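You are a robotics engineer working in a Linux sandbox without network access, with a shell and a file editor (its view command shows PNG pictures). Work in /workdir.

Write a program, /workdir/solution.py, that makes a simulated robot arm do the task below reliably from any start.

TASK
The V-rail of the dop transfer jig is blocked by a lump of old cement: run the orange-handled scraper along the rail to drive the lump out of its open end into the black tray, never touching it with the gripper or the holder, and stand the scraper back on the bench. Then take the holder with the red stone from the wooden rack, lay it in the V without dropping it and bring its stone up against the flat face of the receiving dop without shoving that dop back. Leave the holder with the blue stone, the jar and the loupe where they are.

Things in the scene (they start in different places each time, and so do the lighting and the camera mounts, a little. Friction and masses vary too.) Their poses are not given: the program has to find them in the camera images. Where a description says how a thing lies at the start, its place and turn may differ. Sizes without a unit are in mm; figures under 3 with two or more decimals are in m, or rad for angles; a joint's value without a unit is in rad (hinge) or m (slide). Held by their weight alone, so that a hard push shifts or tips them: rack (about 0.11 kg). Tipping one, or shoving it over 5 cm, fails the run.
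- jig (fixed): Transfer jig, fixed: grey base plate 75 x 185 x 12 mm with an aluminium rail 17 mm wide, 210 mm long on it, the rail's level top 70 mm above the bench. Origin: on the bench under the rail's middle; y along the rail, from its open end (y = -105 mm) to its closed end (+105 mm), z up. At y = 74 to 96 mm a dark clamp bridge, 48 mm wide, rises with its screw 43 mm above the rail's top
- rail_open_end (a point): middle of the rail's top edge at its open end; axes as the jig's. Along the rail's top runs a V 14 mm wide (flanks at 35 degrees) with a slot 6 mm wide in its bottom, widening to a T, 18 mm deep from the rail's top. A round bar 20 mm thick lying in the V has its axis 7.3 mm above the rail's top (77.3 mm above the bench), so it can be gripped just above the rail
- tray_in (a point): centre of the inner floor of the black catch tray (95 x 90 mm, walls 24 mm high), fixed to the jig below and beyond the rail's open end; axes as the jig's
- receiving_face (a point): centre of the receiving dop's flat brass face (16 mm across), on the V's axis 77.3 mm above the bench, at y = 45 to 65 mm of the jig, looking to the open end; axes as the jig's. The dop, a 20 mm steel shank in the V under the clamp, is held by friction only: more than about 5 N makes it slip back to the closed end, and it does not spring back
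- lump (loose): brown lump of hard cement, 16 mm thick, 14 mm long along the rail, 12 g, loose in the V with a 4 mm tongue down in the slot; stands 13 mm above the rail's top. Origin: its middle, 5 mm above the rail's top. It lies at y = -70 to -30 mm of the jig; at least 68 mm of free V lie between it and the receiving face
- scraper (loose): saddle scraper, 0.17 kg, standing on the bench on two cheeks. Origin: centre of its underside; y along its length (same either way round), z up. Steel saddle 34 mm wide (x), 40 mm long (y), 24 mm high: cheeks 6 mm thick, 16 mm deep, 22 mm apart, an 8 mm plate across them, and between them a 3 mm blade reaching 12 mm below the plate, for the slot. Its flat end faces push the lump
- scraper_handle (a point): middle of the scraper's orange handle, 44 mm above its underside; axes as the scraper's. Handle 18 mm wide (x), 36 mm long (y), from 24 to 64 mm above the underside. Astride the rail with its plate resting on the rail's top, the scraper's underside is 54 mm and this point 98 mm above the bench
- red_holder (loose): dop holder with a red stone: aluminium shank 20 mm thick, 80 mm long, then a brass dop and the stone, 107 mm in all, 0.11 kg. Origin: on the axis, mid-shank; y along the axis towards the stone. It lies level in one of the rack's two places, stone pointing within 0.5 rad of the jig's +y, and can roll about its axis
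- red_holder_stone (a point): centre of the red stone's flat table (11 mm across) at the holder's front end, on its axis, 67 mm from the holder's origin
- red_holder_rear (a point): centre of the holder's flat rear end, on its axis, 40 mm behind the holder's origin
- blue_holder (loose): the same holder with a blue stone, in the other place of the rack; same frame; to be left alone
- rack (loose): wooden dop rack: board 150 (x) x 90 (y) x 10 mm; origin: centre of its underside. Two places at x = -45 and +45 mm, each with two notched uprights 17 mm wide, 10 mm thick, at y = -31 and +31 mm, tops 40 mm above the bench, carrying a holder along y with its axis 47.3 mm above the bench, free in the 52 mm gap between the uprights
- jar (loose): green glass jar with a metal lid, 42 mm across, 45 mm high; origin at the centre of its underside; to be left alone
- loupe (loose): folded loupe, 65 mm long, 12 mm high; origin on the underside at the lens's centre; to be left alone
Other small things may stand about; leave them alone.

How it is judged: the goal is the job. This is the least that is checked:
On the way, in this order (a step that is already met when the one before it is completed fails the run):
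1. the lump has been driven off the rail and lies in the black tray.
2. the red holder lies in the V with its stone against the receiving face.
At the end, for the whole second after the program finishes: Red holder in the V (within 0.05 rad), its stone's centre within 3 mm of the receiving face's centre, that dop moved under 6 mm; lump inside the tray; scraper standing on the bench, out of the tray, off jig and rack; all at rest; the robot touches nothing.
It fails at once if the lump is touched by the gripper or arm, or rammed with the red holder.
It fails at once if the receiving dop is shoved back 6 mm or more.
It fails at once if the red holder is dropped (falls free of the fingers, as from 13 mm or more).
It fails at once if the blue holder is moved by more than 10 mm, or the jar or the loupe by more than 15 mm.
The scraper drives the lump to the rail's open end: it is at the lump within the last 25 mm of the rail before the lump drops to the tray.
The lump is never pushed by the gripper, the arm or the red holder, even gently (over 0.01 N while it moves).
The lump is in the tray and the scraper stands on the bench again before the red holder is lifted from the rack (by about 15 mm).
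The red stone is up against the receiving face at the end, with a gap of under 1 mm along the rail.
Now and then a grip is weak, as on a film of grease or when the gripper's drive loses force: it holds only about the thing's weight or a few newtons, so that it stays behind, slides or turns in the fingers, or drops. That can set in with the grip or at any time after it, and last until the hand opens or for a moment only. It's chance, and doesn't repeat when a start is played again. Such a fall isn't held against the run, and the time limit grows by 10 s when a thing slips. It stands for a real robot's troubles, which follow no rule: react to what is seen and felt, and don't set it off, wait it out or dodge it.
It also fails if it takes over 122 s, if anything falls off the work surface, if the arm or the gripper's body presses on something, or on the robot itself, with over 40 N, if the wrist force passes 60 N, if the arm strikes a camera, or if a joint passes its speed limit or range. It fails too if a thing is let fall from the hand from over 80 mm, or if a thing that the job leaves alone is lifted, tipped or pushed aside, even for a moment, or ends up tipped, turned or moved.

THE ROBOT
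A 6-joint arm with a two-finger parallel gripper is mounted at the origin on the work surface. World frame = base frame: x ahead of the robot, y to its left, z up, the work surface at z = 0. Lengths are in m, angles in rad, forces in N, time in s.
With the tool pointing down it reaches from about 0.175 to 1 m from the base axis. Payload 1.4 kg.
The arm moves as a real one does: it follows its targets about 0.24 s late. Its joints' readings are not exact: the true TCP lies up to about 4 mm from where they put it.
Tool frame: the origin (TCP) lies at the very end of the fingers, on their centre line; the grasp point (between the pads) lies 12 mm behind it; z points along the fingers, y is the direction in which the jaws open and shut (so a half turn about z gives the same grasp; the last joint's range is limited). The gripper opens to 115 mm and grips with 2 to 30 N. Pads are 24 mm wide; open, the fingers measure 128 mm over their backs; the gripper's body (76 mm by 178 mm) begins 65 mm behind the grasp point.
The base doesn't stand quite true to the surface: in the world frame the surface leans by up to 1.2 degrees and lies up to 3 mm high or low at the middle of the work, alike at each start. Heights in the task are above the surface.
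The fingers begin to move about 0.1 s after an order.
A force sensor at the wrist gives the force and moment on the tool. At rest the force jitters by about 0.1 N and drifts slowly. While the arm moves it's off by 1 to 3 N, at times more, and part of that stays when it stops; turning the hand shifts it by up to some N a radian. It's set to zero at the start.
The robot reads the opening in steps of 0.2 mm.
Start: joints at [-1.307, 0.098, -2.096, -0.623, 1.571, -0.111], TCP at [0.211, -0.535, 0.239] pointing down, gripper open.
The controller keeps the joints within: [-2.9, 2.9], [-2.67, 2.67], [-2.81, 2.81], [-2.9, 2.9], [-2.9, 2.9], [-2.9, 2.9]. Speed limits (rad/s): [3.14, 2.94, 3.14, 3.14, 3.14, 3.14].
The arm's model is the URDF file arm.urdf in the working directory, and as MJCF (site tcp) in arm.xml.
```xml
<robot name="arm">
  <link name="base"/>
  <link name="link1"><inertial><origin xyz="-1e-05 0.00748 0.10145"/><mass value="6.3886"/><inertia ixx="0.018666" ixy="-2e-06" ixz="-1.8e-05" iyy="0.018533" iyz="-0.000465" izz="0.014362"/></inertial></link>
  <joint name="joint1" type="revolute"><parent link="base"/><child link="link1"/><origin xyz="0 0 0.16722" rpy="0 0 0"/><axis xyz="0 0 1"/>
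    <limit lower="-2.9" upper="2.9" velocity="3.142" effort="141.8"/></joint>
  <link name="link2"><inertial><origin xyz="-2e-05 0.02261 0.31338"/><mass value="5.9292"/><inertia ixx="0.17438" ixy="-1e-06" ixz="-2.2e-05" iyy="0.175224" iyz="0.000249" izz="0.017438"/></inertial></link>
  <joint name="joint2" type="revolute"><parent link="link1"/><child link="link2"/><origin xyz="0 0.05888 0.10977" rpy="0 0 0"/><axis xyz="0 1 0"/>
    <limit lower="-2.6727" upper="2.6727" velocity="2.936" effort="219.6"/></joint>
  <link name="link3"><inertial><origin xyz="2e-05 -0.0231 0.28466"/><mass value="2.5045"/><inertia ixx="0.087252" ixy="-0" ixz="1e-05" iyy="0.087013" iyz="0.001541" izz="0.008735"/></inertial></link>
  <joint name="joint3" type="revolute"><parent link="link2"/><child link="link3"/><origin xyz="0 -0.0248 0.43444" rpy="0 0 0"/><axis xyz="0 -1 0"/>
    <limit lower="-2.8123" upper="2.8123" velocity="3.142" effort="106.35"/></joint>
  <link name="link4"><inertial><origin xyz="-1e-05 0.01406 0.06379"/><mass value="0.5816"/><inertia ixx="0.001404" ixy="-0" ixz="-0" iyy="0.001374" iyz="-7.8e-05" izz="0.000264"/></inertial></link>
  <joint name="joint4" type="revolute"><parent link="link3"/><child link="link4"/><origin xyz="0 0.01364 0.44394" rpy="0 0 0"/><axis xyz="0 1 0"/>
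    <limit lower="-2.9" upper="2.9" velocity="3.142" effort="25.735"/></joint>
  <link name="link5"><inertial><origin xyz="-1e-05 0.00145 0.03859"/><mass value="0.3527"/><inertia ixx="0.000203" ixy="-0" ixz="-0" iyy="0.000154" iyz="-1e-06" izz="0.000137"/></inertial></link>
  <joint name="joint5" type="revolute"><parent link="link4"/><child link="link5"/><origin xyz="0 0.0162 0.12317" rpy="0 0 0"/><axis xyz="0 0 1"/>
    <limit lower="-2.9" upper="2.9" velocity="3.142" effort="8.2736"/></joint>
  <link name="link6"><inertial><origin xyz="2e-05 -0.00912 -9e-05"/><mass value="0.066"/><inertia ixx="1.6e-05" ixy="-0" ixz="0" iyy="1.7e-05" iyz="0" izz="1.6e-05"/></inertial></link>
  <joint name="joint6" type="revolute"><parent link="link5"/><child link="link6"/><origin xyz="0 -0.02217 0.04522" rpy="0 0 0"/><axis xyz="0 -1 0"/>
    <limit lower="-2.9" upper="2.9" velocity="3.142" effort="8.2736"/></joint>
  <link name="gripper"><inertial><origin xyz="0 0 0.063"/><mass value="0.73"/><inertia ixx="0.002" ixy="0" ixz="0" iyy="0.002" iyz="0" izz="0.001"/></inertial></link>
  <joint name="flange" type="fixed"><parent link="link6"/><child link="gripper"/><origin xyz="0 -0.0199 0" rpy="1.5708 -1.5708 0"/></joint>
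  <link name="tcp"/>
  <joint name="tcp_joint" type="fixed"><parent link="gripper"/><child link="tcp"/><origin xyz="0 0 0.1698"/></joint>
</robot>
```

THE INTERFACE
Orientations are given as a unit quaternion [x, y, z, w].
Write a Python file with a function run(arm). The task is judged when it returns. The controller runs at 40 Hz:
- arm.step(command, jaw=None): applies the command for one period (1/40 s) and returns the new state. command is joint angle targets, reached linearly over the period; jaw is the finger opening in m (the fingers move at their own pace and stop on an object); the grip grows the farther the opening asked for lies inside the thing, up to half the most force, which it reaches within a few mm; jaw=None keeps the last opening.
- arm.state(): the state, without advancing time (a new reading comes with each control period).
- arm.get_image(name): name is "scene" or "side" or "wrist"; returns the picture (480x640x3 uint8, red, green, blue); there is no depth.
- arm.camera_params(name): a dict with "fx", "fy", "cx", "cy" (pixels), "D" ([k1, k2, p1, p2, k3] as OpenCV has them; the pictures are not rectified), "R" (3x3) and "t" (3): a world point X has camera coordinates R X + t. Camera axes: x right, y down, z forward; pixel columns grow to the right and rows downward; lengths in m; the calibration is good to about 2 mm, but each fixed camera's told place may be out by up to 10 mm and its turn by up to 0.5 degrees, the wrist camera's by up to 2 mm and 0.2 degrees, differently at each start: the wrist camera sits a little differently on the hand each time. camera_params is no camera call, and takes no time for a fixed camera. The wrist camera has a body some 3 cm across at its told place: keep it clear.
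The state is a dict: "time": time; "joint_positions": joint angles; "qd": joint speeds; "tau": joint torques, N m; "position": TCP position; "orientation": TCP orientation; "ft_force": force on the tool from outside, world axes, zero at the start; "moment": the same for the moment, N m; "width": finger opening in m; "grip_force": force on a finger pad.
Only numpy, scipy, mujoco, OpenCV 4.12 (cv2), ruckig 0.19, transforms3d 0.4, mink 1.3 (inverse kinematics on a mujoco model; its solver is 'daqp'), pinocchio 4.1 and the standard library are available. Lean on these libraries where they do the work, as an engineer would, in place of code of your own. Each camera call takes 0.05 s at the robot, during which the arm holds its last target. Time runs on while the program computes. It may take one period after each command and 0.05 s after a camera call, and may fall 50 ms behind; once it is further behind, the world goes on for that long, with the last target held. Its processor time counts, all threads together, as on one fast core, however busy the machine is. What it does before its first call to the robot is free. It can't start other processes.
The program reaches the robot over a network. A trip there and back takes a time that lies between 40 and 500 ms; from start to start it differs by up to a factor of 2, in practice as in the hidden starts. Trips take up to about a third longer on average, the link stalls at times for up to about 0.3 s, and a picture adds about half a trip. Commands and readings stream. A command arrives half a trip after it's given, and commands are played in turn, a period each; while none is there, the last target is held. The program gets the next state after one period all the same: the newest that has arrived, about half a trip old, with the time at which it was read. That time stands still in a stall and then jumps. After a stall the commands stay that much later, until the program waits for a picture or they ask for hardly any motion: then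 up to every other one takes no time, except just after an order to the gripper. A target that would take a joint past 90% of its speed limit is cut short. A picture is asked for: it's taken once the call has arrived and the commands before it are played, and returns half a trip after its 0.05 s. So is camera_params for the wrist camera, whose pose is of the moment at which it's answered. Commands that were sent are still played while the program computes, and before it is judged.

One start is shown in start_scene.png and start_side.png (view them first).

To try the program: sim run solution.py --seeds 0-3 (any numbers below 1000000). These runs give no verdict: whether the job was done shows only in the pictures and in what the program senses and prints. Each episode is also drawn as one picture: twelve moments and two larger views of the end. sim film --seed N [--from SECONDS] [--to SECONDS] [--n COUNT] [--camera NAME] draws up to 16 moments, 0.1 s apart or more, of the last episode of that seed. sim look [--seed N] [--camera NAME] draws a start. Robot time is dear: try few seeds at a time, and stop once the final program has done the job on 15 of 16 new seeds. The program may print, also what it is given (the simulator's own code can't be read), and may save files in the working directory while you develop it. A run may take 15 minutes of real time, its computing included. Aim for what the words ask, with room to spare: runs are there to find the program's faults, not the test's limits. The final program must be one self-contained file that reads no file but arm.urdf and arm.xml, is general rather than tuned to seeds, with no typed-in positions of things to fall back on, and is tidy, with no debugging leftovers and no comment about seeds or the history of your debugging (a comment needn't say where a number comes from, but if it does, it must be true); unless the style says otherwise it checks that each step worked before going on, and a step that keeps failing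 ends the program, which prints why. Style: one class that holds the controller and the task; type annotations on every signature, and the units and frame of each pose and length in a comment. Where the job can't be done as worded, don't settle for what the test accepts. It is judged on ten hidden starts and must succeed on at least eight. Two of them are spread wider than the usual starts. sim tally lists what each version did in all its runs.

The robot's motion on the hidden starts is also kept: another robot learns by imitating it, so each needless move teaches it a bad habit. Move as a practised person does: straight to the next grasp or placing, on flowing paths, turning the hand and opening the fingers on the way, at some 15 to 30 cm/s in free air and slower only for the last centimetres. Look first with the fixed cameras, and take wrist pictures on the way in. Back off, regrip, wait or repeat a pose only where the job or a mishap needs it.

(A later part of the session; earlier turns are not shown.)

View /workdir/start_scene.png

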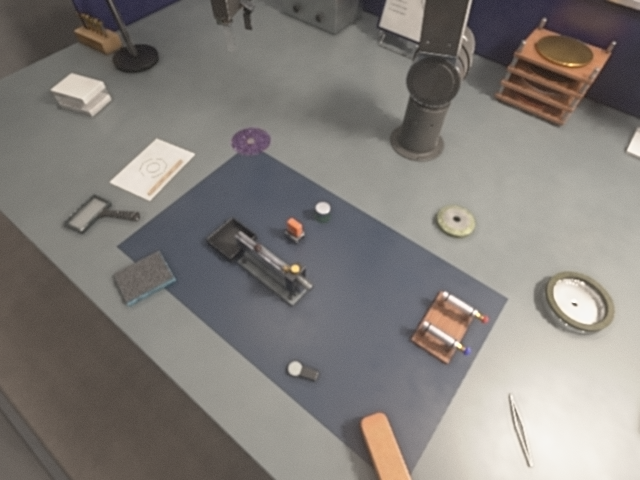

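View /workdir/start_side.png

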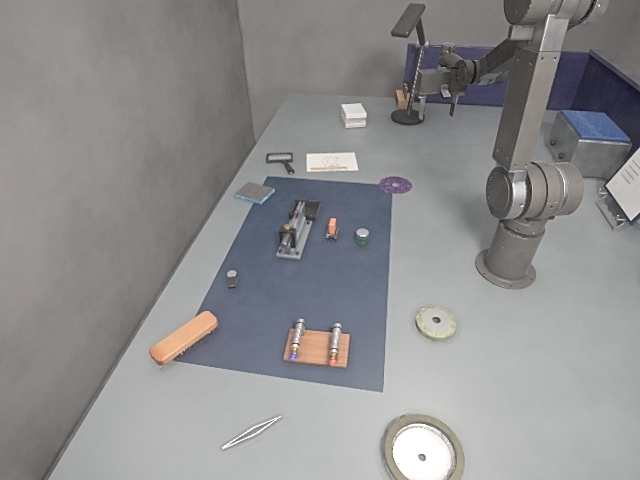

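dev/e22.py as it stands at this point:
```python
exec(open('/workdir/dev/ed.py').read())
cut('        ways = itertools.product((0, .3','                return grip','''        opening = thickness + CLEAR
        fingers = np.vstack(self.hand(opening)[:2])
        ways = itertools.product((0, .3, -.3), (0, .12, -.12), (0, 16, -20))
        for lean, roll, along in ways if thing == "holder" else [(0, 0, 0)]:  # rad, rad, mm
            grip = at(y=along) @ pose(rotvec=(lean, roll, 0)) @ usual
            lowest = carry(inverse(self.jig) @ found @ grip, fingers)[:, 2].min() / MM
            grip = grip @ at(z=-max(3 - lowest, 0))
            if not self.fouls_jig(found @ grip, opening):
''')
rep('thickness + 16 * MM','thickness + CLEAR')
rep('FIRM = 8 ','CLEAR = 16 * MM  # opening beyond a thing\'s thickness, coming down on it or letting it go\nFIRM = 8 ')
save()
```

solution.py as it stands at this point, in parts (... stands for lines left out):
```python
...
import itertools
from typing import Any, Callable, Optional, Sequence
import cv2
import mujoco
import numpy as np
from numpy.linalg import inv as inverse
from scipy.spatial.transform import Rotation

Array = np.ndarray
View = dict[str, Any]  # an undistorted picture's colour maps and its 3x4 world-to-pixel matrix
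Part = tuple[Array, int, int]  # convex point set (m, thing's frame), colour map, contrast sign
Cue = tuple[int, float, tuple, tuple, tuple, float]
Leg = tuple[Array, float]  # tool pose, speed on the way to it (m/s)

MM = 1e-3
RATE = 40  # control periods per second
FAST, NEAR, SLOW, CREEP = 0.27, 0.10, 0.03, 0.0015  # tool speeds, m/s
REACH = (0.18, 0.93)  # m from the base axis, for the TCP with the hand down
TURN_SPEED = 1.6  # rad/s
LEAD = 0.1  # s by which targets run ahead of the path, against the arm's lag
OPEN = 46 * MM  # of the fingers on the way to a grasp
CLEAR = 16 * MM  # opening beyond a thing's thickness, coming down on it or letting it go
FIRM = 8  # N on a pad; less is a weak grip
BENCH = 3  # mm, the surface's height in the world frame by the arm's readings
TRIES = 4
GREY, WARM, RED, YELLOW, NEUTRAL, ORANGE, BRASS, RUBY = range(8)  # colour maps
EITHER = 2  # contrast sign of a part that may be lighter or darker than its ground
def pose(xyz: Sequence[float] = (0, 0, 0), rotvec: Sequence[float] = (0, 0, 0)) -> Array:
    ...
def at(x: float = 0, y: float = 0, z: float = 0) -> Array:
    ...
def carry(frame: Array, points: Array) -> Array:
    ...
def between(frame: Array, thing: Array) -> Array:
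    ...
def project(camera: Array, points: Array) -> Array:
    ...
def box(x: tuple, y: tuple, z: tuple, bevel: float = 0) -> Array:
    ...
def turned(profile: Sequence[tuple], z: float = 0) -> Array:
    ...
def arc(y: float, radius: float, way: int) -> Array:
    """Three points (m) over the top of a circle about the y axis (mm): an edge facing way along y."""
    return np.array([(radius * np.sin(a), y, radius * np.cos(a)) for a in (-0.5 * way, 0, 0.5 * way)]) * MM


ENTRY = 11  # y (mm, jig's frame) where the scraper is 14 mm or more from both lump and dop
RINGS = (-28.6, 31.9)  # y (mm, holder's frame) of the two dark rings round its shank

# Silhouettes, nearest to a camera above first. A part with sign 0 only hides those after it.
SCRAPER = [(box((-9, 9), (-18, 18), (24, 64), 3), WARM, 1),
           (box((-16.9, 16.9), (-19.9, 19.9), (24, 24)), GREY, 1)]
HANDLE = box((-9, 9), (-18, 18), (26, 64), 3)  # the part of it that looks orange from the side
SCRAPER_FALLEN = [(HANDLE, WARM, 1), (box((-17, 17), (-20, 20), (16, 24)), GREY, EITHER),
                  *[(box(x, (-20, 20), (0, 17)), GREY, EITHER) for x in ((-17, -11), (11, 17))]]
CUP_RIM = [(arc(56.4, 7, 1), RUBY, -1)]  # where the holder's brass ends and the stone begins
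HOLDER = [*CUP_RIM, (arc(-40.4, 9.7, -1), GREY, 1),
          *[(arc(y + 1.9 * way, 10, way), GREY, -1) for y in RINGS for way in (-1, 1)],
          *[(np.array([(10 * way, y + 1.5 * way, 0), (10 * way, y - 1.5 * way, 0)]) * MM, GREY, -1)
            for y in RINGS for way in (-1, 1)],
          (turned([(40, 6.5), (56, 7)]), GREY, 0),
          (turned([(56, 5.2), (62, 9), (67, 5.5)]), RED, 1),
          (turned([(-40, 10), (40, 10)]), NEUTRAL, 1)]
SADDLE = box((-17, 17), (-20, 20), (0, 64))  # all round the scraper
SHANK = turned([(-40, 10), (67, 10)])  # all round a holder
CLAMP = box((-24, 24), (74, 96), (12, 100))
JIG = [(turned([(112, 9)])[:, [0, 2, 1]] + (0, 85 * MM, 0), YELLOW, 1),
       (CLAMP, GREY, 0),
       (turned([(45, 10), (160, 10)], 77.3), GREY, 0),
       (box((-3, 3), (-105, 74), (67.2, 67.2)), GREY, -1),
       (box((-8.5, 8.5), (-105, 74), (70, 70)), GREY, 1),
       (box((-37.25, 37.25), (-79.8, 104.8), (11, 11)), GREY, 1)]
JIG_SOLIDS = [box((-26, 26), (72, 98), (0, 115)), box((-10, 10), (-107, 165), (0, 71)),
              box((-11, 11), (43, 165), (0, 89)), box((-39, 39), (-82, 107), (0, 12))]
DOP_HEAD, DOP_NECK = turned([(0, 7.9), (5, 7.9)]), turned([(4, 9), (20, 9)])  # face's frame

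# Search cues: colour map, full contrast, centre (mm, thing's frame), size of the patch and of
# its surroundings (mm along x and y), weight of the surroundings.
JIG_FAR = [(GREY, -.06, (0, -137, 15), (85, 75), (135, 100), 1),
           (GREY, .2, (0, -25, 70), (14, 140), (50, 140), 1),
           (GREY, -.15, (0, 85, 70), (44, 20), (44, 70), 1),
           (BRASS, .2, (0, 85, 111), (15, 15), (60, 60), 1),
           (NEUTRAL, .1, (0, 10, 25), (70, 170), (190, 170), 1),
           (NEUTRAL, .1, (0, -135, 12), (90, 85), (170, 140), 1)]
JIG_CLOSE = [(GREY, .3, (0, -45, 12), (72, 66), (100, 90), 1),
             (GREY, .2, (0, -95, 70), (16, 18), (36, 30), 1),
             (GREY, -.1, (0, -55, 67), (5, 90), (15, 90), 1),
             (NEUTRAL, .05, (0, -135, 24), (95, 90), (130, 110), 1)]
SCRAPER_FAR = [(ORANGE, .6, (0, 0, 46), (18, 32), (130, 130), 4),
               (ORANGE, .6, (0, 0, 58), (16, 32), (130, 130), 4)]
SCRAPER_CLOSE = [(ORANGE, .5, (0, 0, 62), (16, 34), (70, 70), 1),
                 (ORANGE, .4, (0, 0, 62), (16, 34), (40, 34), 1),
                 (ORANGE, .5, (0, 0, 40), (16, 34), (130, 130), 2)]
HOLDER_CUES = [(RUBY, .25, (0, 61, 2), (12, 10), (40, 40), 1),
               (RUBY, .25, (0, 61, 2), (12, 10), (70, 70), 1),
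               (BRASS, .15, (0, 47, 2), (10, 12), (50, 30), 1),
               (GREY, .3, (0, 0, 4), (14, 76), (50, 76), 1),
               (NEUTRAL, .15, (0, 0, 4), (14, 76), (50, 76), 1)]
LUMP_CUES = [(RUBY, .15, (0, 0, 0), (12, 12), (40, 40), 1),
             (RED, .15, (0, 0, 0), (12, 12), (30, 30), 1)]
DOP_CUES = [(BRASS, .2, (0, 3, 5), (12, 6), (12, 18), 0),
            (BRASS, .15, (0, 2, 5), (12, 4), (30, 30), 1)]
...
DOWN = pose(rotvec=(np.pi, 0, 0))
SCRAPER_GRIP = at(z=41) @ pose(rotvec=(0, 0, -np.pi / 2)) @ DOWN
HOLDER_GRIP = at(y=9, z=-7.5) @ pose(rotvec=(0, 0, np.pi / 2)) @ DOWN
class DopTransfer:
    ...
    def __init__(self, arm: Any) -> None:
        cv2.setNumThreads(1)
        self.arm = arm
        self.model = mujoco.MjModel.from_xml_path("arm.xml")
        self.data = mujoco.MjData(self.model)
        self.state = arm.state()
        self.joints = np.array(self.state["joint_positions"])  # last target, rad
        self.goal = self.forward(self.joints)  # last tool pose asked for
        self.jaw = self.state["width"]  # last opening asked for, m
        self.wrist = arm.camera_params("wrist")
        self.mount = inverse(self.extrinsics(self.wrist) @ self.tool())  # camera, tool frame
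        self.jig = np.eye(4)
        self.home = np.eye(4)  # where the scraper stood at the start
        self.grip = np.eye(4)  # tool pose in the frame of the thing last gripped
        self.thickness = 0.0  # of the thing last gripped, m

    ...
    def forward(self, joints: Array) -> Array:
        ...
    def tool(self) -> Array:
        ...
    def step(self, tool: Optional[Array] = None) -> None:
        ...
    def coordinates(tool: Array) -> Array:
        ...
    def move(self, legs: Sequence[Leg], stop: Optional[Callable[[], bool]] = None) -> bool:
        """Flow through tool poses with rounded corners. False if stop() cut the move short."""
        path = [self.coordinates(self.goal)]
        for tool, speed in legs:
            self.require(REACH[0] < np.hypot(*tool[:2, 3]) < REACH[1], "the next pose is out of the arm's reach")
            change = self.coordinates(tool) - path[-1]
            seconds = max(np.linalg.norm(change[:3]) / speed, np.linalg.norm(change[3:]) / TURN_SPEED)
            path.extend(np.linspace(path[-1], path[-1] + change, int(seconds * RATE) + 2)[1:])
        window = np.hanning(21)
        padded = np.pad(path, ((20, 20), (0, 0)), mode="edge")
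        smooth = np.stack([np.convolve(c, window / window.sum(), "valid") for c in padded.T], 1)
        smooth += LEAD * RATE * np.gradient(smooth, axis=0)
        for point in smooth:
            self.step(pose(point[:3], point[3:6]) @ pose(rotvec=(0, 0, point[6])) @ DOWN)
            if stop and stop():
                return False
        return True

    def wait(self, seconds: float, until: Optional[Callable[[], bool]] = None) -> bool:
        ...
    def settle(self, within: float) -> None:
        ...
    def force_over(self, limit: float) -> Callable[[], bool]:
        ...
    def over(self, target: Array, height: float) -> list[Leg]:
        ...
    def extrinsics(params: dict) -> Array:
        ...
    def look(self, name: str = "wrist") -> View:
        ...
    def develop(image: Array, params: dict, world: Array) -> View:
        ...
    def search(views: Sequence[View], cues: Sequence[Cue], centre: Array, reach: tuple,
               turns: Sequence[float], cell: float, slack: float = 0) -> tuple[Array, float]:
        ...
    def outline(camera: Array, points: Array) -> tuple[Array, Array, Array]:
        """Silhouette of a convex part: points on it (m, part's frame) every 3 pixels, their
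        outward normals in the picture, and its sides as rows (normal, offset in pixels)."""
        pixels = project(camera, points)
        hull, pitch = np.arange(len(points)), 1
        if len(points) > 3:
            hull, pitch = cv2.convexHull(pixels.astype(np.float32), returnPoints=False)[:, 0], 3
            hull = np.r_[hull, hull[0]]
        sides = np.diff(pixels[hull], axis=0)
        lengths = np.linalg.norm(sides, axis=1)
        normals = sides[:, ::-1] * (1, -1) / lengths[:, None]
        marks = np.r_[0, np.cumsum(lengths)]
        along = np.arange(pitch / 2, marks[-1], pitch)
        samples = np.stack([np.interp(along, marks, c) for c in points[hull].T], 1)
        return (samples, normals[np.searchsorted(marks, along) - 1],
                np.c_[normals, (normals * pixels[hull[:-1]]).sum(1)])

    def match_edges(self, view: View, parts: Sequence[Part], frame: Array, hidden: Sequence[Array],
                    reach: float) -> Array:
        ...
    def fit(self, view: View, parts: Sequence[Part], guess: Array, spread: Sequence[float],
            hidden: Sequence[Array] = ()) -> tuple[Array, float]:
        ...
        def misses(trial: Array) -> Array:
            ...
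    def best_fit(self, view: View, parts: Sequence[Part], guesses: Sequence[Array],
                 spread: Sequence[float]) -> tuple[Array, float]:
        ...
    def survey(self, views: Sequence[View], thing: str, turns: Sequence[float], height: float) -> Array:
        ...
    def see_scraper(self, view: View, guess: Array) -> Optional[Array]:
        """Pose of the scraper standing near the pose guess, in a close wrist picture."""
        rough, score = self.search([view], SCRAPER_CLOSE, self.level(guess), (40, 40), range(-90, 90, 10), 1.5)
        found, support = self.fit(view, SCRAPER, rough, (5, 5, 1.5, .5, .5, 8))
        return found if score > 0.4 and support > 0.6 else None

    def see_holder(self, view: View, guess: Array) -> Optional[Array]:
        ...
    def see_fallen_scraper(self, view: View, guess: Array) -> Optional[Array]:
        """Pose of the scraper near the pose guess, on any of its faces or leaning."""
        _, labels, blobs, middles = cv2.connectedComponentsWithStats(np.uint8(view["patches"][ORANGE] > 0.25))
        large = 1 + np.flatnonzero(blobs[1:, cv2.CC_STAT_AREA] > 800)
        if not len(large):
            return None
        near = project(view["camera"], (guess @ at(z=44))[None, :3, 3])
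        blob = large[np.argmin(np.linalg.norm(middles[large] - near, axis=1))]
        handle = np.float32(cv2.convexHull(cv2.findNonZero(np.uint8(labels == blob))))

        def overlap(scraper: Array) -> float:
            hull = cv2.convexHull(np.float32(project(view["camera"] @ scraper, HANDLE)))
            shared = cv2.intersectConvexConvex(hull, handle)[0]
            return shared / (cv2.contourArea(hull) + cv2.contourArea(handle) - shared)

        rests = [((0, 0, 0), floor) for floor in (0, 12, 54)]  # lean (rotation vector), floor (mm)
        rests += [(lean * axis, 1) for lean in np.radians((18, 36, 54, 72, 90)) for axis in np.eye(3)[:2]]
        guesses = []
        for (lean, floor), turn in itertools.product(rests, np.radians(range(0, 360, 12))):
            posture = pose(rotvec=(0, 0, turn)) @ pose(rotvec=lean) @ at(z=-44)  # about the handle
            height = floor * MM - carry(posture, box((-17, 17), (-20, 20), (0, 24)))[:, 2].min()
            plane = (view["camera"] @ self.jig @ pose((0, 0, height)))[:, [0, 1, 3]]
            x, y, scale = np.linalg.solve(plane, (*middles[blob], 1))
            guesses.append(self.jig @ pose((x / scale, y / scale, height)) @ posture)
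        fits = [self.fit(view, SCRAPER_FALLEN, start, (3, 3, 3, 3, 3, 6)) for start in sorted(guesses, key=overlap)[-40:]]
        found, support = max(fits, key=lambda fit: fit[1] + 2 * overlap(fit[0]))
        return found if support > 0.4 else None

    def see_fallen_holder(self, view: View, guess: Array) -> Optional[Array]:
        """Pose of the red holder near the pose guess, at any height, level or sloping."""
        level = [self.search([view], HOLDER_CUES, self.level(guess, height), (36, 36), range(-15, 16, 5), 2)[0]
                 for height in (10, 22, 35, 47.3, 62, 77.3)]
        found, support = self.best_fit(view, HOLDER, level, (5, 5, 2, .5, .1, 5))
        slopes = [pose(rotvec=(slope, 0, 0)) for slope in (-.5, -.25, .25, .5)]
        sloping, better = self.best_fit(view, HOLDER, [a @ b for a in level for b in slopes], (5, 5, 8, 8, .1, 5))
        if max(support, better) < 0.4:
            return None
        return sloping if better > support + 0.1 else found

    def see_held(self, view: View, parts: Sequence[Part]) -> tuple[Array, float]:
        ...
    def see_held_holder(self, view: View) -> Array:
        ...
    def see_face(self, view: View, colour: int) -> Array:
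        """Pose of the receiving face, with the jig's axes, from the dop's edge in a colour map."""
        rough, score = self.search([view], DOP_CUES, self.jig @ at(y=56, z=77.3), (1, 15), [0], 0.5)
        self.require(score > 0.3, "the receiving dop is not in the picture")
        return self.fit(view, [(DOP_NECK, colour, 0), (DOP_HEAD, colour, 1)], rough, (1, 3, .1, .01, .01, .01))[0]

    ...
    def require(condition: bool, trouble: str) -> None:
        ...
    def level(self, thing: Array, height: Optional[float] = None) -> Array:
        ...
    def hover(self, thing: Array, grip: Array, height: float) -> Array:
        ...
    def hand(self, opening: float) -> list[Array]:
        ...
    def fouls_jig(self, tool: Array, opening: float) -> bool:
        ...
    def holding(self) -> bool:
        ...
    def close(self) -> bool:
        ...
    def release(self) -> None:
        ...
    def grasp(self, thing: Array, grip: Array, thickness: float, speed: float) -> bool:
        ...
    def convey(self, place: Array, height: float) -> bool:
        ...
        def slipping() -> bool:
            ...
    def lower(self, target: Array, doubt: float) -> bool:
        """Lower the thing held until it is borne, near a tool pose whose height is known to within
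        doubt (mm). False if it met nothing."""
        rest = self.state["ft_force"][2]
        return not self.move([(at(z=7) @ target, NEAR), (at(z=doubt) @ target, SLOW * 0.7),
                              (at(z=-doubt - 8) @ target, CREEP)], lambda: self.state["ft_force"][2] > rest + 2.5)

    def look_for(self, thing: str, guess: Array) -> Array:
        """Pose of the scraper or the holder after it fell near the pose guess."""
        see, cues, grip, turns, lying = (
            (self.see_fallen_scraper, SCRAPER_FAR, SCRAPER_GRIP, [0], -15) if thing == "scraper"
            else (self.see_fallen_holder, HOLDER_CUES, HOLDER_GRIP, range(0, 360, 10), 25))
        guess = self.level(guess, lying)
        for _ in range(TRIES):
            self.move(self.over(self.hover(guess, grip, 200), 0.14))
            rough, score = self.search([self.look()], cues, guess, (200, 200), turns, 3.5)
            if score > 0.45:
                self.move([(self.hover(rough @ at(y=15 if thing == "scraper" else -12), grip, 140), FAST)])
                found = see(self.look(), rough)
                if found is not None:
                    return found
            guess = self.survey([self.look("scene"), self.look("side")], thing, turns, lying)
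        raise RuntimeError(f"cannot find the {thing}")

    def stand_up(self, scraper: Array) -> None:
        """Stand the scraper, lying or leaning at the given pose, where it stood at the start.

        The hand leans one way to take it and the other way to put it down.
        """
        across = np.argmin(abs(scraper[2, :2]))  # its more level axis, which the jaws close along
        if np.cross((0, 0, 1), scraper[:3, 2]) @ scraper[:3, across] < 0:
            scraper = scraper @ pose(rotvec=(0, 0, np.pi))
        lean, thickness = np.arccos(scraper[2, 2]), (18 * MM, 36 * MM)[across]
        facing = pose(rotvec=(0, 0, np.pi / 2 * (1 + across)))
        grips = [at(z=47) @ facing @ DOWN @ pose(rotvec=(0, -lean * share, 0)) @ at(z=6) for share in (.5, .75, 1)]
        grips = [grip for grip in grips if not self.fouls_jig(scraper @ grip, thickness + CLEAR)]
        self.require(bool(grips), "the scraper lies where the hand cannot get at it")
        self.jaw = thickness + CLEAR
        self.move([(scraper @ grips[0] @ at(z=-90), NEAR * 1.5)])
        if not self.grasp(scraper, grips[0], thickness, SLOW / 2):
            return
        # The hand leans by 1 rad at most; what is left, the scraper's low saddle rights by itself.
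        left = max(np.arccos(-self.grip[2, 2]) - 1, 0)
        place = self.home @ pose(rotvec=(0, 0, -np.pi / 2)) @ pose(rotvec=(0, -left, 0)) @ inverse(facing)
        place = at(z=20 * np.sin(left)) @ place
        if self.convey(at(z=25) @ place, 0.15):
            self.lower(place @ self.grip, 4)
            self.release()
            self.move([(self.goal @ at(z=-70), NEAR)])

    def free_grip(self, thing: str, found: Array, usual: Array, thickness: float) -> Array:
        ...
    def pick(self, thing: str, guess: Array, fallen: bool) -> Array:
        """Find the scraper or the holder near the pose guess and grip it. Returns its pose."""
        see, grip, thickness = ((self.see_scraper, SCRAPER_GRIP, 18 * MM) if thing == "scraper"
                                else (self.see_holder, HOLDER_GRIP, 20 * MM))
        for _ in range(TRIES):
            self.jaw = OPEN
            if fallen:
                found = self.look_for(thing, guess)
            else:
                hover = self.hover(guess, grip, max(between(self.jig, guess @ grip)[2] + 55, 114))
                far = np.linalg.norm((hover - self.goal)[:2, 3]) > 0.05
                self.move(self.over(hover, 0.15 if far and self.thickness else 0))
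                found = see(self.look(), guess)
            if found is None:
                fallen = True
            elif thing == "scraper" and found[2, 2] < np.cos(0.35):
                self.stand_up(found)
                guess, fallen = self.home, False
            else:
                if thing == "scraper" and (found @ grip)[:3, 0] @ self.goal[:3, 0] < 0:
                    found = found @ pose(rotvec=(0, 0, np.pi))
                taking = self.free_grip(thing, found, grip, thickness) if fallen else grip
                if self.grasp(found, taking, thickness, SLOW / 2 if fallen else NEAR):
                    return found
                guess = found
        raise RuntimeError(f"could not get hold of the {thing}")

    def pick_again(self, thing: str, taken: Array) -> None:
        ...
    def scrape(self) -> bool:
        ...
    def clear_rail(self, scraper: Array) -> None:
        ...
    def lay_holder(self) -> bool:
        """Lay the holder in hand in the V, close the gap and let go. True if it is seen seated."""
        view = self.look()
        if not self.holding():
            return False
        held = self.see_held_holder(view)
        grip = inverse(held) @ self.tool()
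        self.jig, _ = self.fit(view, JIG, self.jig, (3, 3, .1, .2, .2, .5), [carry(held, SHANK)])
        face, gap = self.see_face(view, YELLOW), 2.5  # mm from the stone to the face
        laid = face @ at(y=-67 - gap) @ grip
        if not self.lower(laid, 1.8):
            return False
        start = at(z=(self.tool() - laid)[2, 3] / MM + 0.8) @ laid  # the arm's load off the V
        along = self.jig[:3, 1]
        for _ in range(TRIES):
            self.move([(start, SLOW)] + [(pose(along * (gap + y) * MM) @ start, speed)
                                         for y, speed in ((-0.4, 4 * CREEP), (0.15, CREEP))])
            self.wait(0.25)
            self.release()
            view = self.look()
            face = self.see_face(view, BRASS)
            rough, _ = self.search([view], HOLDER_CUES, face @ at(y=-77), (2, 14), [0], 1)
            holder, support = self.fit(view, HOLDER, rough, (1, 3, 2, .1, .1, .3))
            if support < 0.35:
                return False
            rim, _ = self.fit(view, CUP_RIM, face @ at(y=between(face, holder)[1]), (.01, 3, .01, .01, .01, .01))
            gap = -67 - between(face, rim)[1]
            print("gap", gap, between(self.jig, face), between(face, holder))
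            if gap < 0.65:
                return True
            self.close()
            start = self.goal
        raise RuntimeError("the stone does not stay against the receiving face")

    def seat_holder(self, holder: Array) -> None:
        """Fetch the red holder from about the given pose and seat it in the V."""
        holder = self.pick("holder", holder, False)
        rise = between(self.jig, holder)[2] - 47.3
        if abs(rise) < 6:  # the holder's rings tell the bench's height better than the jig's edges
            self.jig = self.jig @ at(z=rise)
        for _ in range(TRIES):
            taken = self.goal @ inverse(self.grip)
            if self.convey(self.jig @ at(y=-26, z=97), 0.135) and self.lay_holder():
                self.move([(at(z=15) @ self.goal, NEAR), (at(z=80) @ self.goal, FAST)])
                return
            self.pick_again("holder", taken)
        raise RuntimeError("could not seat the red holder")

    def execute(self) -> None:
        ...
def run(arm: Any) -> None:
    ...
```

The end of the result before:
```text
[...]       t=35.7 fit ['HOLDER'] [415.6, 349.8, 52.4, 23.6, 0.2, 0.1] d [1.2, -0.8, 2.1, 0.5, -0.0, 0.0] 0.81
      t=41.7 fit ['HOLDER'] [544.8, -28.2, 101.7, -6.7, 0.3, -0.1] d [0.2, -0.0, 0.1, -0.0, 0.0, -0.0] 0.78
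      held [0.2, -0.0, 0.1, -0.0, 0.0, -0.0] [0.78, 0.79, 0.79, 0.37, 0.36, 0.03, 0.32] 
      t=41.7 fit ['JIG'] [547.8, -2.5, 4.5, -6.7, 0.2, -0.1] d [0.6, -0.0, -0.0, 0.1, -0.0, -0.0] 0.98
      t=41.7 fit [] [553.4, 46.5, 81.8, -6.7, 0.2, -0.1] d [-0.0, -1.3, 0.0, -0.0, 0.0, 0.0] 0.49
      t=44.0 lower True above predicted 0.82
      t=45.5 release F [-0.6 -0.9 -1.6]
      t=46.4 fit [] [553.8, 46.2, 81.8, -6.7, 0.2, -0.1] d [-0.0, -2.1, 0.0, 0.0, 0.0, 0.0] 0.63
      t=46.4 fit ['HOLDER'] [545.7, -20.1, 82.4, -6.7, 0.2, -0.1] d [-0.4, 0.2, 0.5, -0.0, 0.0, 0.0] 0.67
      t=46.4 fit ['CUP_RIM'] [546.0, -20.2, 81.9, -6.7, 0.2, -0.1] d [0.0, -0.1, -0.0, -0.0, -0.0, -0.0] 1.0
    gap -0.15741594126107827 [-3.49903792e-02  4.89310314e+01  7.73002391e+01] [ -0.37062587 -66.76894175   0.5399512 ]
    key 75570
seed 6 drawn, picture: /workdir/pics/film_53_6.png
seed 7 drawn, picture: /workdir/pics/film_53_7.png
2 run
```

```bash
cd /workdir && cat > dev/e23.py <<'E'
exec(open('/workdir/dev/ed.py').read())
rep('''            print("gap", gap, between(self.jig, face), between(face, holder))\n''','')
rep('''Part = tuple[Array, int, int]  # convex point set (m, thing's frame), colour map, contrast sign
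Cue = tuple[int, float, tuple, tuple, tuple, float]
''','''Part = tuple[Array, int, int]  # points (m, thing's frame), colour map, contrast sign
Cue = tuple[int, float, tuple, tuple, tuple, float]  # see the search cues below
''')
rep('''# Silhouettes, nearest to a camera above first. A part with sign 0 only hides those after it.
''','''# Silhouettes (mm, each thing's frame), nearest to a camera above first. A part is a convex solid,
# or one edge if it has two or three points. A part with sign 0 only hides those after it.
''')
rep('''# the part of it that looks orange from the side''','''# as much of it as looks orange from the side''')
rep('''JIG_SOLIDS = [''','''# What the hand must keep out of (mm, jig's frame): clamp, rail, receiving dop and base plate.
JIG_SOLIDS = [''')
rep('''"""Silhouette of a convex part: points on it (m, part's frame) every 3 pixels, their
        outward normals in the picture, and its sides as rows (normal, offset in pixels)."""''',
'''"""Silhouette of a part: points along it (m, part's frame), their outward normals in the
        picture, and its sides as rows (normal, offset in pixels)."""''')
rep('''        self.jig = np.eye(4)
        self.home = np.eye(4)  # where the scraper stood at the start''','''        self.jig = np.eye(4)  # the jig's pose, refined as pictures come
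        self.home = np.eye(4)  # the scraper's pose at the start''')
rep('''        self.wrist = arm.camera_params("wrist")
''','''        self.wrist = arm.camera_params("wrist")  # for its lens
''')
rep('''            self.require(REACH[0] < np.hypot(*tool[:2, 3]) < REACH[1], "the next pose is out of the arm's reach")
''','''            self.require(REACH[0] < np.hypot(*tool[:2, 3]) < REACH[1], "the next pose is out of reach")
''')
rep('''        rough, score = self.search([view], SCRAPER_CLOSE, self.level(guess), (40, 40), range(-90, 90, 10), 1.5)
''','''        turns = range(-90, 90, 10)
        rough, score = self.search([view], SCRAPER_CLOSE, self.level(guess), (40, 40), turns, 1.5)
''')
rep('''        _, labels, blobs, middles = cv2.connectedComponentsWithStats(np.uint8(view["patches"][ORANGE] > 0.25))
''','''        orange = np.uint8(view["patches"][ORANGE] > 0.25)
        _, labels, blobs, middles = cv2.connectedComponentsWithStats(orange)
''')
rep('''        fits = [self.fit(view, SCRAPER_FALLEN, start, (3, 3, 3, 3, 3, 6)) for start in sorted(guesses, key=overlap)[-40:]]
''','''        likely = sorted(guesses, key=overlap)[-40:]
        fits = [self.fit(view, SCRAPER_FALLEN, start, (3, 3, 3, 3, 3, 6)) for start in likely]
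''')
rep('''        level = [self.search([view], HOLDER_CUES, self.level(guess, height), (36, 36), range(-15, 16, 5), 2)[0]
                 for height in (10, 22, 35, 47.3, 62, 77.3)]
''','''        turns, heights = range(-15, 16, 5), (10, 22, 35, 47.3, 62, 77.3)  # degrees, mm above the bench
        level = [self.search([view], HOLDER_CUES, self.level(guess, height), (36, 36), turns, 2)[0]
                 for height in heights]
''')
rep('''        slopes = [pose(rotvec=(slope, 0, 0)) for slope in (-.5, -.25, .25, .5)]
        sloping, better = self.best_fit(view, HOLDER, [a @ b for a in level for b in slopes], (5, 5, 8, 8, .1, 5))
''','''        slopes = [start @ pose(rotvec=(slope, 0, 0)) for start in level for slope in (-.5, -.25, .25, .5)]
        sloping, better = self.best_fit(view, HOLDER, slopes, (5, 5, 8, 8, .1, 5))
''')
rep('''        return self.fit(view, [(DOP_NECK, colour, 0), (DOP_HEAD, colour, 1)], rough, (1, 3, .1, .01, .01, .01))[0]
''','''        parts = [(DOP_NECK, colour, 0), (DOP_HEAD, colour, 1)]
        return self.fit(view, parts, rough, (1, 3, .1, .01, .01, .01))[0]
''')
rep('''        return not self.move([(at(z=7) @ target, NEAR), (at(z=doubt) @ target, SLOW * 0.7),
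                              (at(z=-doubt - 8) @ target, CREEP)], lambda: self.state["ft_force"][2] > rest + 2.5)
''','''        legs = [(at(z=z) @ target, speed) for z, speed in ((7, NEAR), (doubt, SLOW * 0.7), (-doubt - 8, CREEP))]
        return not self.move(legs, lambda: self.state["ft_force"][2] > rest + 2.5)
''')
rep('''        legs = [(at(z=z) @ target, speed) for z, speed in ((7, NEAR), (doubt, SLOW * 0.7), (-doubt - 8, CREEP))]
''','''        descent = ((7, NEAR), (doubt, SLOW * 0.7), (-doubt - 8, CREEP))  # mm above the target, speed
        legs = [(at(z=z) @ target, speed) for z, speed in descent]
''')
rep('''        grips = [at(z=47) @ facing @ DOWN @ pose(rotvec=(0, -lean * share, 0)) @ at(z=6) for share in (.5, .75, 1)]
''','''        grips = [at(z=47) @ facing @ DOWN @ pose(rotvec=(0, -lean * share, 0)) @ at(z=6)
                 for share in (.5, .75, 1)]  # tool poses in the scraper's frame
''')
rep('''            rim, _ = self.fit(view, CUP_RIM, face @ at(y=between(face, holder)[1]), (.01, 3, .01, .01, .01, .01))
''','''            on_axis = face @ at(y=between(face, holder)[1])
            rim, _ = self.fit(view, CUP_RIM, on_axis, (.01, 3, .01, .01, .01, .01))
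''')
rep('''        see, cues, grip, turns, lying = (
''','''        see, cues, grip, turns, lying = (  # lying: height (mm) to suppose for its origin
''')
rep('''"""Find the scraper or the holder near the pose guess and grip it. Returns its pose."""''','''"""Find the scraper or the holder near the pose guess and grip it. Returns its pose.

        fallen: it may lie anyhow, and farther from the guess.
        """''')
rep('''        rise = between(self.jig, holder)[2] - 47.3
''','''        rise = between(self.jig, holder)[2] - 47.3  # mm above its expected height in the rack
''')
save()
E
python dev/e23.py; awk 'length>110{print FILENAME":"FNR": "length}' solution.py
python - <<'E'
import ast,re
src=open('/workdir/solution.py').read();t=ast.parse(src)
for n in ast.walk(t):
    if isinstance(n,ast.FunctionDef):
        if n.returns is None or any(a.annotation is None for a in n.args.args if a.arg!='self'):print('annot',n.name)
        if len(re.findall(r'\b'+n.name+r'\b',src))<2:print('unused',n.name)
for n in set(re.findall(r'\b[A-Z][A-Z_]+\b',src)):
    if len(re.findall(r'\b'+n+r'\b',src))<2:print('once',n)
E
sed -n 478,800p solution.py
```

```text
unused __init__
once WARP_INVERSE_MAP
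once INTER_CUBIC
once INTER_LINEAR
once BORDER_REPLICATE
once CC_STAT_AREA
        slipped, better = self.best_fit(view, HOLDER, slips, (2, 6, 5, 8, .1, .3))
        if better > support + 0.1:
            held, self.grip = slipped, inverse(slipped) @ self.tool()
        return held

    def see_face(self, view: View, colour: int) -> Array:
        """Pose of the receiving face, with the jig's axes, from the dop's edge in a colour map."""
        rough, score = self.search([view], DOP_CUES, self.jig @ at(y=56, z=77.3), (1, 15), [0], 0.5)
        self.require(score > 0.3, "the receiving dop is not in the picture")
        parts = [(DOP_NECK, colour, 0), (DOP_HEAD, colour, 1)]
        return self.fit(view, parts, rough, (1, 3, .1, .01, .01, .01))[0]

    # ---- handling ----

    @staticmethod
    def require(condition: bool, trouble: str) -> None:
        """End the program, for the reason given, unless the condition holds."""
        if not condition:
            raise RuntimeError(trouble)

    def level(self, thing: Array, height: Optional[float] = None) -> Array:
        """A pose turned parallel to the bench, at its own or the given height (mm) above it."""
        x, y, z = between(self.jig, thing)
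        axes = self.jig[:3, :3].T @ thing[:3, :3]
        turn = np.arctan2(axes[1, 0] - axes[0, 1], axes[0, 0] + axes[1, 1])
        return self.jig @ at(x, y, z if height is None else height) @ pose(rotvec=(0, 0, turn))

    def hover(self, thing: Array, grip: Array, height: float) -> Array:
        """Tool pose with the TCP at height (mm) above the bench, from which the wrist camera sees
        a thing clear of the fingers; grip is the tool's usual pose in the thing's frame."""
        return self.level(thing, height - grip[2, 3] / MM) @ grip @ at(x=-14)

    def hand(self, opening: float) -> list[Array]:
        """Boxes (m, tool frame) round the two fingers at an opening (m) and the gripper's body."""
        gap = opening / MM / 2
        return [box((-13, 13), (gap - 1, gap + 8), (-77, 0)), box((-13, 13), (-gap - 8, 1 - gap), (-77, 0)),
                box((-38, 38), (-89, 89), (-100, -77))]

    def fouls_jig(self, tool: Array, opening: float) -> bool:
        """Whether the hand, at a tool pose and an opening (m), or its camera would hit the jig."""
        shapes = self.hand(opening) + [carry(self.mount, box((-20, 20), (-20, 20), (-20, 20)))]
        points = np.vstack([list(itertools.product(*np.linspace(s.min(0), s.max(0), 14).T)) for s in shapes])
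        points = carry(inverse(self.jig) @ tool, points)
        return any(np.all((points > s.min(0)) & (points < s.max(0)), axis=1).any() for s in JIG_SOLIDS)

    def holding(self) -> bool:
        """Whether the fingers' opening is that of the thing they were closed on."""
        return abs(self.state["width"] - self.thickness) < 2.5 * MM

    def close(self) -> bool:
        """Close the fingers on the thing between them. True if the grip is firm."""
        self.wait(0.15)
        self.jaw = self.thickness - 8 * MM
        self.wait(1.8, lambda: self.state["grip_force"] > FIRM or self.state["width"] < self.jaw + 4 * MM)
        return self.holding() and self.state["grip_force"] > FIRM

    def release(self) -> None:
        """Open the fingers clear of the thing."""
        self.jaw = self.thickness + CLEAR
        self.wait(0.3)

    def grasp(self, thing: Array, grip: Array, thickness: float, speed: float) -> bool:
        """Come down on a thing at the given pose, the last 35 mm at speed (m/s), and close on its
        thickness (m); grip is the tool's pose in its frame. True if it is held firmly."""
        self.grip, self.thickness, self.jaw = grip, thickness, thickness + CLEAR
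        target = thing @ grip
        if not self.move([(target @ at(z=-35), FAST * 0.6), (target, speed)], self.force_over(8)):
            self.move([(self.tool() @ at(z=-2), NEAR)])
        if np.linalg.norm(between(target, self.goal)) < 6 and self.close():
            return True
        self.release()
        return False

    def convey(self, place: Array, height: float) -> bool:
        """Lift the thing held and take it to a pose, the TCP crossing at world height (m) or more.

        False if it slipped: it has then fallen, or has been put back because the grip went weak.
        """
        start = self.goal

        def slipping() -> bool:
            near = np.linalg.norm((self.tool() - start)[:2, 3]) < 15 * MM
            return not self.holding() or (near and self.state["grip_force"] < FIRM)

        if self.move([(at(z=12) @ start, NEAR / 2)] + self.over(place @ self.grip, height), slipping):
            return True
        if self.holding():  # first only so far that emptied fingers would stay above the thing
            risen = (self.goal - start)[2, 3] / MM
            self.move(self.over(at(z=min(risen, 26)) @ start, self.goal[2, 3]))
            self.settle(1.5 * MM)
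        if self.holding():
            self.move([(start, SLOW)], lambda: not self.holding())
            self.wait(0.2)
        return False

    def lower(self, target: Array, doubt: float) -> bool:
        """Lower the thing held until it is borne, near a tool pose whose height is known to within
        doubt (mm). False if it met nothing."""
        rest = self.state["ft_force"][2]
        descent = ((7, NEAR), (doubt, SLOW * 0.7), (-doubt - 8, CREEP))  # mm above the target, speed
        legs = [(at(z=z) @ target, speed) for z, speed in descent]
        return not self.move(legs, lambda: self.state["ft_force"][2] > rest + 2.5)

    def look_for(self, thing: str, guess: Array) -> Array:
        """Pose of the scraper or the holder after it fell near the pose guess."""
        see, cues, grip, turns, lying = (  # lying: height (mm) to suppose for its origin
            (self.see_fallen_scraper, SCRAPER_FAR, SCRAPER_GRIP, [0], -15) if thing == "scraper"
            else (self.see_fallen_holder, HOLDER_CUES, HOLDER_GRIP, range(0, 360, 10), 25))
        guess = self.level(guess, lying)
        for _ in range(TRIES):
            self.move(self.over(self.hover(guess, grip, 200), 0.14))
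            rough, score = self.search([self.look()], cues, guess, (200, 200), turns, 3.5)
            if score > 0.45:
                self.move([(self.hover(rough @ at(y=15 if thing == "scraper" else -12), grip, 140), FAST)])
                found = see(self.look(), rough)
                if found is not None:
                    return found
            guess = self.survey([self.look("scene"), self.look("side")], thing, turns, lying)
        raise RuntimeError(f"cannot find the {thing}")

    def stand_up(self, scraper: Array) -> None:
        """Stand the scraper, lying or leaning at the given pose, where it stood at the start.

        The hand leans one way to take it and the other way to put it down.
        """
        across = np.argmin(abs(scraper[2, :2]))  # its more level axis, which the jaws close along
        if np.cross((0, 0, 1), scraper[:3, 2]) @ scraper[:3, across] < 0:
            scraper = scraper @ pose(rotvec=(0, 0, np.pi))
        lean, thickness = np.arccos(scraper[2, 2]), (18 * MM, 36 * MM)[across]
        facing = pose(rotvec=(0, 0, np.pi / 2 * (1 + across)))
        grips = [at(z=47) @ facing @ DOWN @ pose(rotvec=(0, -lean * share, 0)) @ at(z=6)
                 for share in (.5, .75, 1)]  # tool poses in the scraper's frame
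        grips = [grip for grip in grips if not self.fouls_jig(scraper @ grip, thickness + CLEAR)]
        self.require(bool(grips), "the scraper lies where the hand cannot get at it")
        self.jaw = thickness + CLEAR
        self.move([(scraper @ grips[0] @ at(z=-90), NEAR * 1.5)])
        if not self.grasp(scraper, grips[0], thickness, SLOW / 2):
            return
        # The hand leans by 1 rad at most; what is left, the scraper's low saddle rights by itself.
        left = max(np.arccos(-self.grip[2, 2]) - 1, 0)
        place = self.home @ pose(rotvec=(0, 0, -np.pi / 2)) @ pose(rotvec=(0, -left, 0)) @ inverse(facing)
        place = at(z=20 * np.sin(left)) @ place
        if self.convey(at(z=25) @ place, 0.15):
            self.lower(place @ self.grip, 4)
            self.release()
            self.move([(self.goal @ at(z=-70), NEAR)])

    def free_grip(self, thing: str, found: Array, usual: Array, thickness: float) -> Array:
        """Tool pose, in the frame of a fallen thing at the pose found, that keeps the hand off
        the bench and the jig; usual is the grip to start from, thickness the thing's (m)."""
        opening = thickness + CLEAR
        fingers = np.vstack(self.hand(opening)[:2])
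        ways = itertools.product((0, .3, -.3), (0, .12, -.12), (0, 16, -20))
        for lean, roll, along in ways if thing == "holder" else [(0, 0, 0)]:  # rad, rad, mm
            grip = at(y=along) @ pose(rotvec=(lean, roll, 0)) @ usual
            lowest = carry(inverse(self.jig) @ found @ grip, fingers)[:, 2].min() / MM
            grip = grip @ at(z=-max(3 - lowest, 0))
            if not self.fouls_jig(found @ grip, opening):
                return grip
        raise RuntimeError(f"the {thing} lies where the hand cannot get at it")

    def pick(self, thing: str, guess: Array, fallen: bool) -> Array:
        """Find the scraper or the holder near the pose guess and grip it. Returns its pose.

        fallen: it may lie anyhow, and farther from the guess.
        """
        see, grip, thickness = ((self.see_scraper, SCRAPER_GRIP, 18 * MM) if thing == "scraper"
                                else (self.see_holder, HOLDER_GRIP, 20 * MM))
        for _ in range(TRIES):
            self.jaw = OPEN
            if fallen:
                found = self.look_for(thing, guess)
            else:
                hover = self.hover(guess, grip, max(between(self.jig, guess @ grip)[2] + 55, 114))
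                far = np.linalg.norm((hover - self.goal)[:2, 3]) > 0.05
                self.move(self.over(hover, 0.15 if far and self.thickness else 0))
                found = see(self.look(), guess)
            if found is None:
                fallen = True
            elif thing == "scraper" and found[2, 2] < np.cos(0.35):
                self.stand_up(found)
                guess, fallen = self.home, False
            else:
                if thing == "scraper" and (found @ grip)[:3, 0] @ self.goal[:3, 0] < 0:
                    found = found @ pose(rotvec=(0, 0, np.pi))
                taking = self.free_grip(thing, found, grip, thickness) if fallen else grip
                if self.grasp(found, taking, thickness, SLOW / 2 if fallen else NEAR):
                    return found
                guess = found
        raise RuntimeError(f"could not get hold of the {thing}")

    def pick_again(self, thing: str, taken: Array) -> None:
        """Open the hand and fetch a thing that slipped; taken is the pose it was last lifted from."""
        here = self.tool() @ inverse(self.grip)
        self.release()
        stayed = np.linalg.norm(between(taken, here)[:2]) < 20
        self.pick(thing, taken if stayed else here, not stayed)

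    # ---- task ----

    def scrape(self) -> bool:
        """Drive the lump off the rail with the scraper in hand. True if it lies in the tray."""
        view = self.look()
        held, support = self.see_held(view, SCRAPER)
        if not self.holding() or support < 0.3:
            return False
        # The fingers centre the handle: what is seen of it to one side is the camera mount's error.
        aside = at(y=-between(self.tool(), held)[1])
        self.mount = aside @ self.mount
        view["camera"] = view["camera"] @ self.tool() @ inverse(self.tool() @ aside)
        held = self.tool() @ aside @ inverse(self.tool()) @ held
        grip = inverse(held) @ self.tool()

        rough, _ = self.search([view], JIG_CLOSE, self.jig, (35, 35), range(-10, 11, 2), 1.5)
        self.jig, support = self.fit(view, JIG, rough, (5, 5, 1.5, .7, .7, 3), [carry(held, SADDLE)])
        self.require(support > 0.4, "the jig does not fit the wrist picture")
        stroke = [(ENTRY, 90, NEAR), (ENTRY, 74, NEAR / 2), (ENTRY, 58, SLOW), (-72, 58, NEAR * 0.7),
                  (-87, 58, SLOW)]  # the scraper's y and z (mm, jig's frame) and speed
        if not self.move([(self.jig @ at(y=y, z=z) @ grip, speed) for y, z, speed in stroke],
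                         self.force_over(15)):
            self.move([(self.tool(), NEAR)])
            return False

        view = self.look()
        held, _ = self.see_held(view, SCRAPER)
        shade = cv2.convexHull(project(view["camera"], carry(held, SADDLE)).astype(np.int32))
        for colour in (RED, RUBY):
            cv2.fillConvexPoly(view["patches"][colour], shade, 0)
        _, score = self.search([view], LUMP_CUES, self.jig @ at(y=-135, z=12), (42, 40), [0], 1.5)
        return between(self.jig, held)[1] < -80 and score > 0.33

    def clear_rail(self, scraper: Array) -> None:
        """Fetch the scraper from about the given pose, scrape, and stand it back where it was."""
        self.home = scraper
        self.home = self.pick("scraper", scraper, False)
        cleared = False
        for _ in range(TRIES):
            taken, held = self.goal @ inverse(self.grip), True
            if not cleared:
                held = self.convey(self.jig @ at(y=ENTRY, z=105), 0.14)
                cleared = held and self.scrape()
                if held:
                    taken = self.goal @ inverse(self.grip)
            if held and self.holding() and self.convey(self.home @ at(z=25), 0.135):
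                self.lower(self.home @ self.grip, 0.6)
                self.release()
                taken = self.home
                scraper = self.see_scraper(self.look(), self.home) if cleared else None
                if scraper is not None and np.linalg.norm(between(self.home, scraper)) < 15:
                    return
            self.pick_again("scraper", taken)
        raise RuntimeError("could not stand the scraper back" if cleared else "the lump is not in the tray")

    def lay_holder(self) -> bool:
        """Lay the holder in hand in the V, close the gap and let go. True if it is seen seated."""
        view = self.look()
        if not self.holding():
            return False
        held = self.see_held_holder(view)
        grip = inverse(held) @ self.tool()
        self.jig, _ = self.fit(view, JIG, self.jig, (3, 3, .1, .2, .2, .5), [carry(held, SHANK)])
        face, gap = self.see_face(view, YELLOW), 2.5  # mm from the stone to the face
        laid = face @ at(y=-67 - gap) @ grip
        if not self.lower(laid, 1.8):
            return False
        start = at(z=(self.tool() - laid)[2, 3] / MM + 0.8) @ laid  # the arm's load off the V
        along = self.jig[:3, 1]
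        for _ in range(TRIES):
            self.move([(start, SLOW)] + [(pose(along * (gap + y) * MM) @ start, speed)
                                         for y, speed in ((-0.4, 4 * CREEP), (0.15, CREEP))])
            self.wait(0.25)
            self.release()
            view = self.look()
            face = self.see_face(view, BRASS)
            rough, _ = self.search([view], HOLDER_CUES, face @ at(y=-77), (2, 14), [0], 1)
            holder, support = self.fit(view, HOLDER, rough, (1, 3, 2, .1, .1, .3))
            if support < 0.35:
                return False
            on_axis = face @ at(y=between(face, holder)[1])
            rim, _ = self.fit(view, CUP_RIM, on_axis, (.01, 3, .01, .01, .01, .01))
            gap = -67 - between(face, rim)[1]
            if gap < 0.65:
                return True
            self.close()
            start = self.goal
        raise RuntimeError("the stone does not stay against the receiving face")

    def seat_holder(self, holder: Array) -> None:
        """Fetch the red holder from about the given pose and seat it in the V."""
        holder = self.pick("holder", holder, False)
        rise = between(self.jig, holder)[2] - 47.3  # mm above its expected height in the rack
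        if abs(rise) < 6:  # the holder's rings tell the bench's height better than the jig's edges
            self.jig = self.jig @ at(z=rise)
        for _ in range(TRIES):
            taken = self.goal @ inverse(self.grip)
            if self.convey(self.jig @ at(y=-26, z=97), 0.135) and self.lay_holder():
                self.move([(at(z=15) @ self.goal, NEAR), (at(z=80) @ self.goal, FAST)])
                return
            self.pick_again("holder", taken)
        raise RuntimeError("could not seat the red holder")

    def execute(self) -> None:
        """The whole job."""
        views = [self.look("scene"), self.look("side")]
        self.jig, _ = self.search(views, JIG_FAR, at(x=550, z=BENCH), (300, 300), range(-60, 61, 8), 5, 6)
        self.jig, score = self.search(views, JIG_FAR, self.jig, (20, 20), range(-8, 9, 2), 3, 6)
        self.require(score > 0.3, "the fixed cameras do not show the jig")
        scraper = self.survey(views, "scraper", [0], 0)
        holder = self.survey(views, "holder", range(-36, 37, 9), 47.3)
        self.clear_rail(scraper)
        self.seat_holder(holder)


def run(arm: Any) -> None:
    """Do the job, or print why it could not be done."""
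    try:
        DopTransfer(arm).execute()
    except RuntimeError as trouble:
        print(f"Stopped: {trouble}")
```

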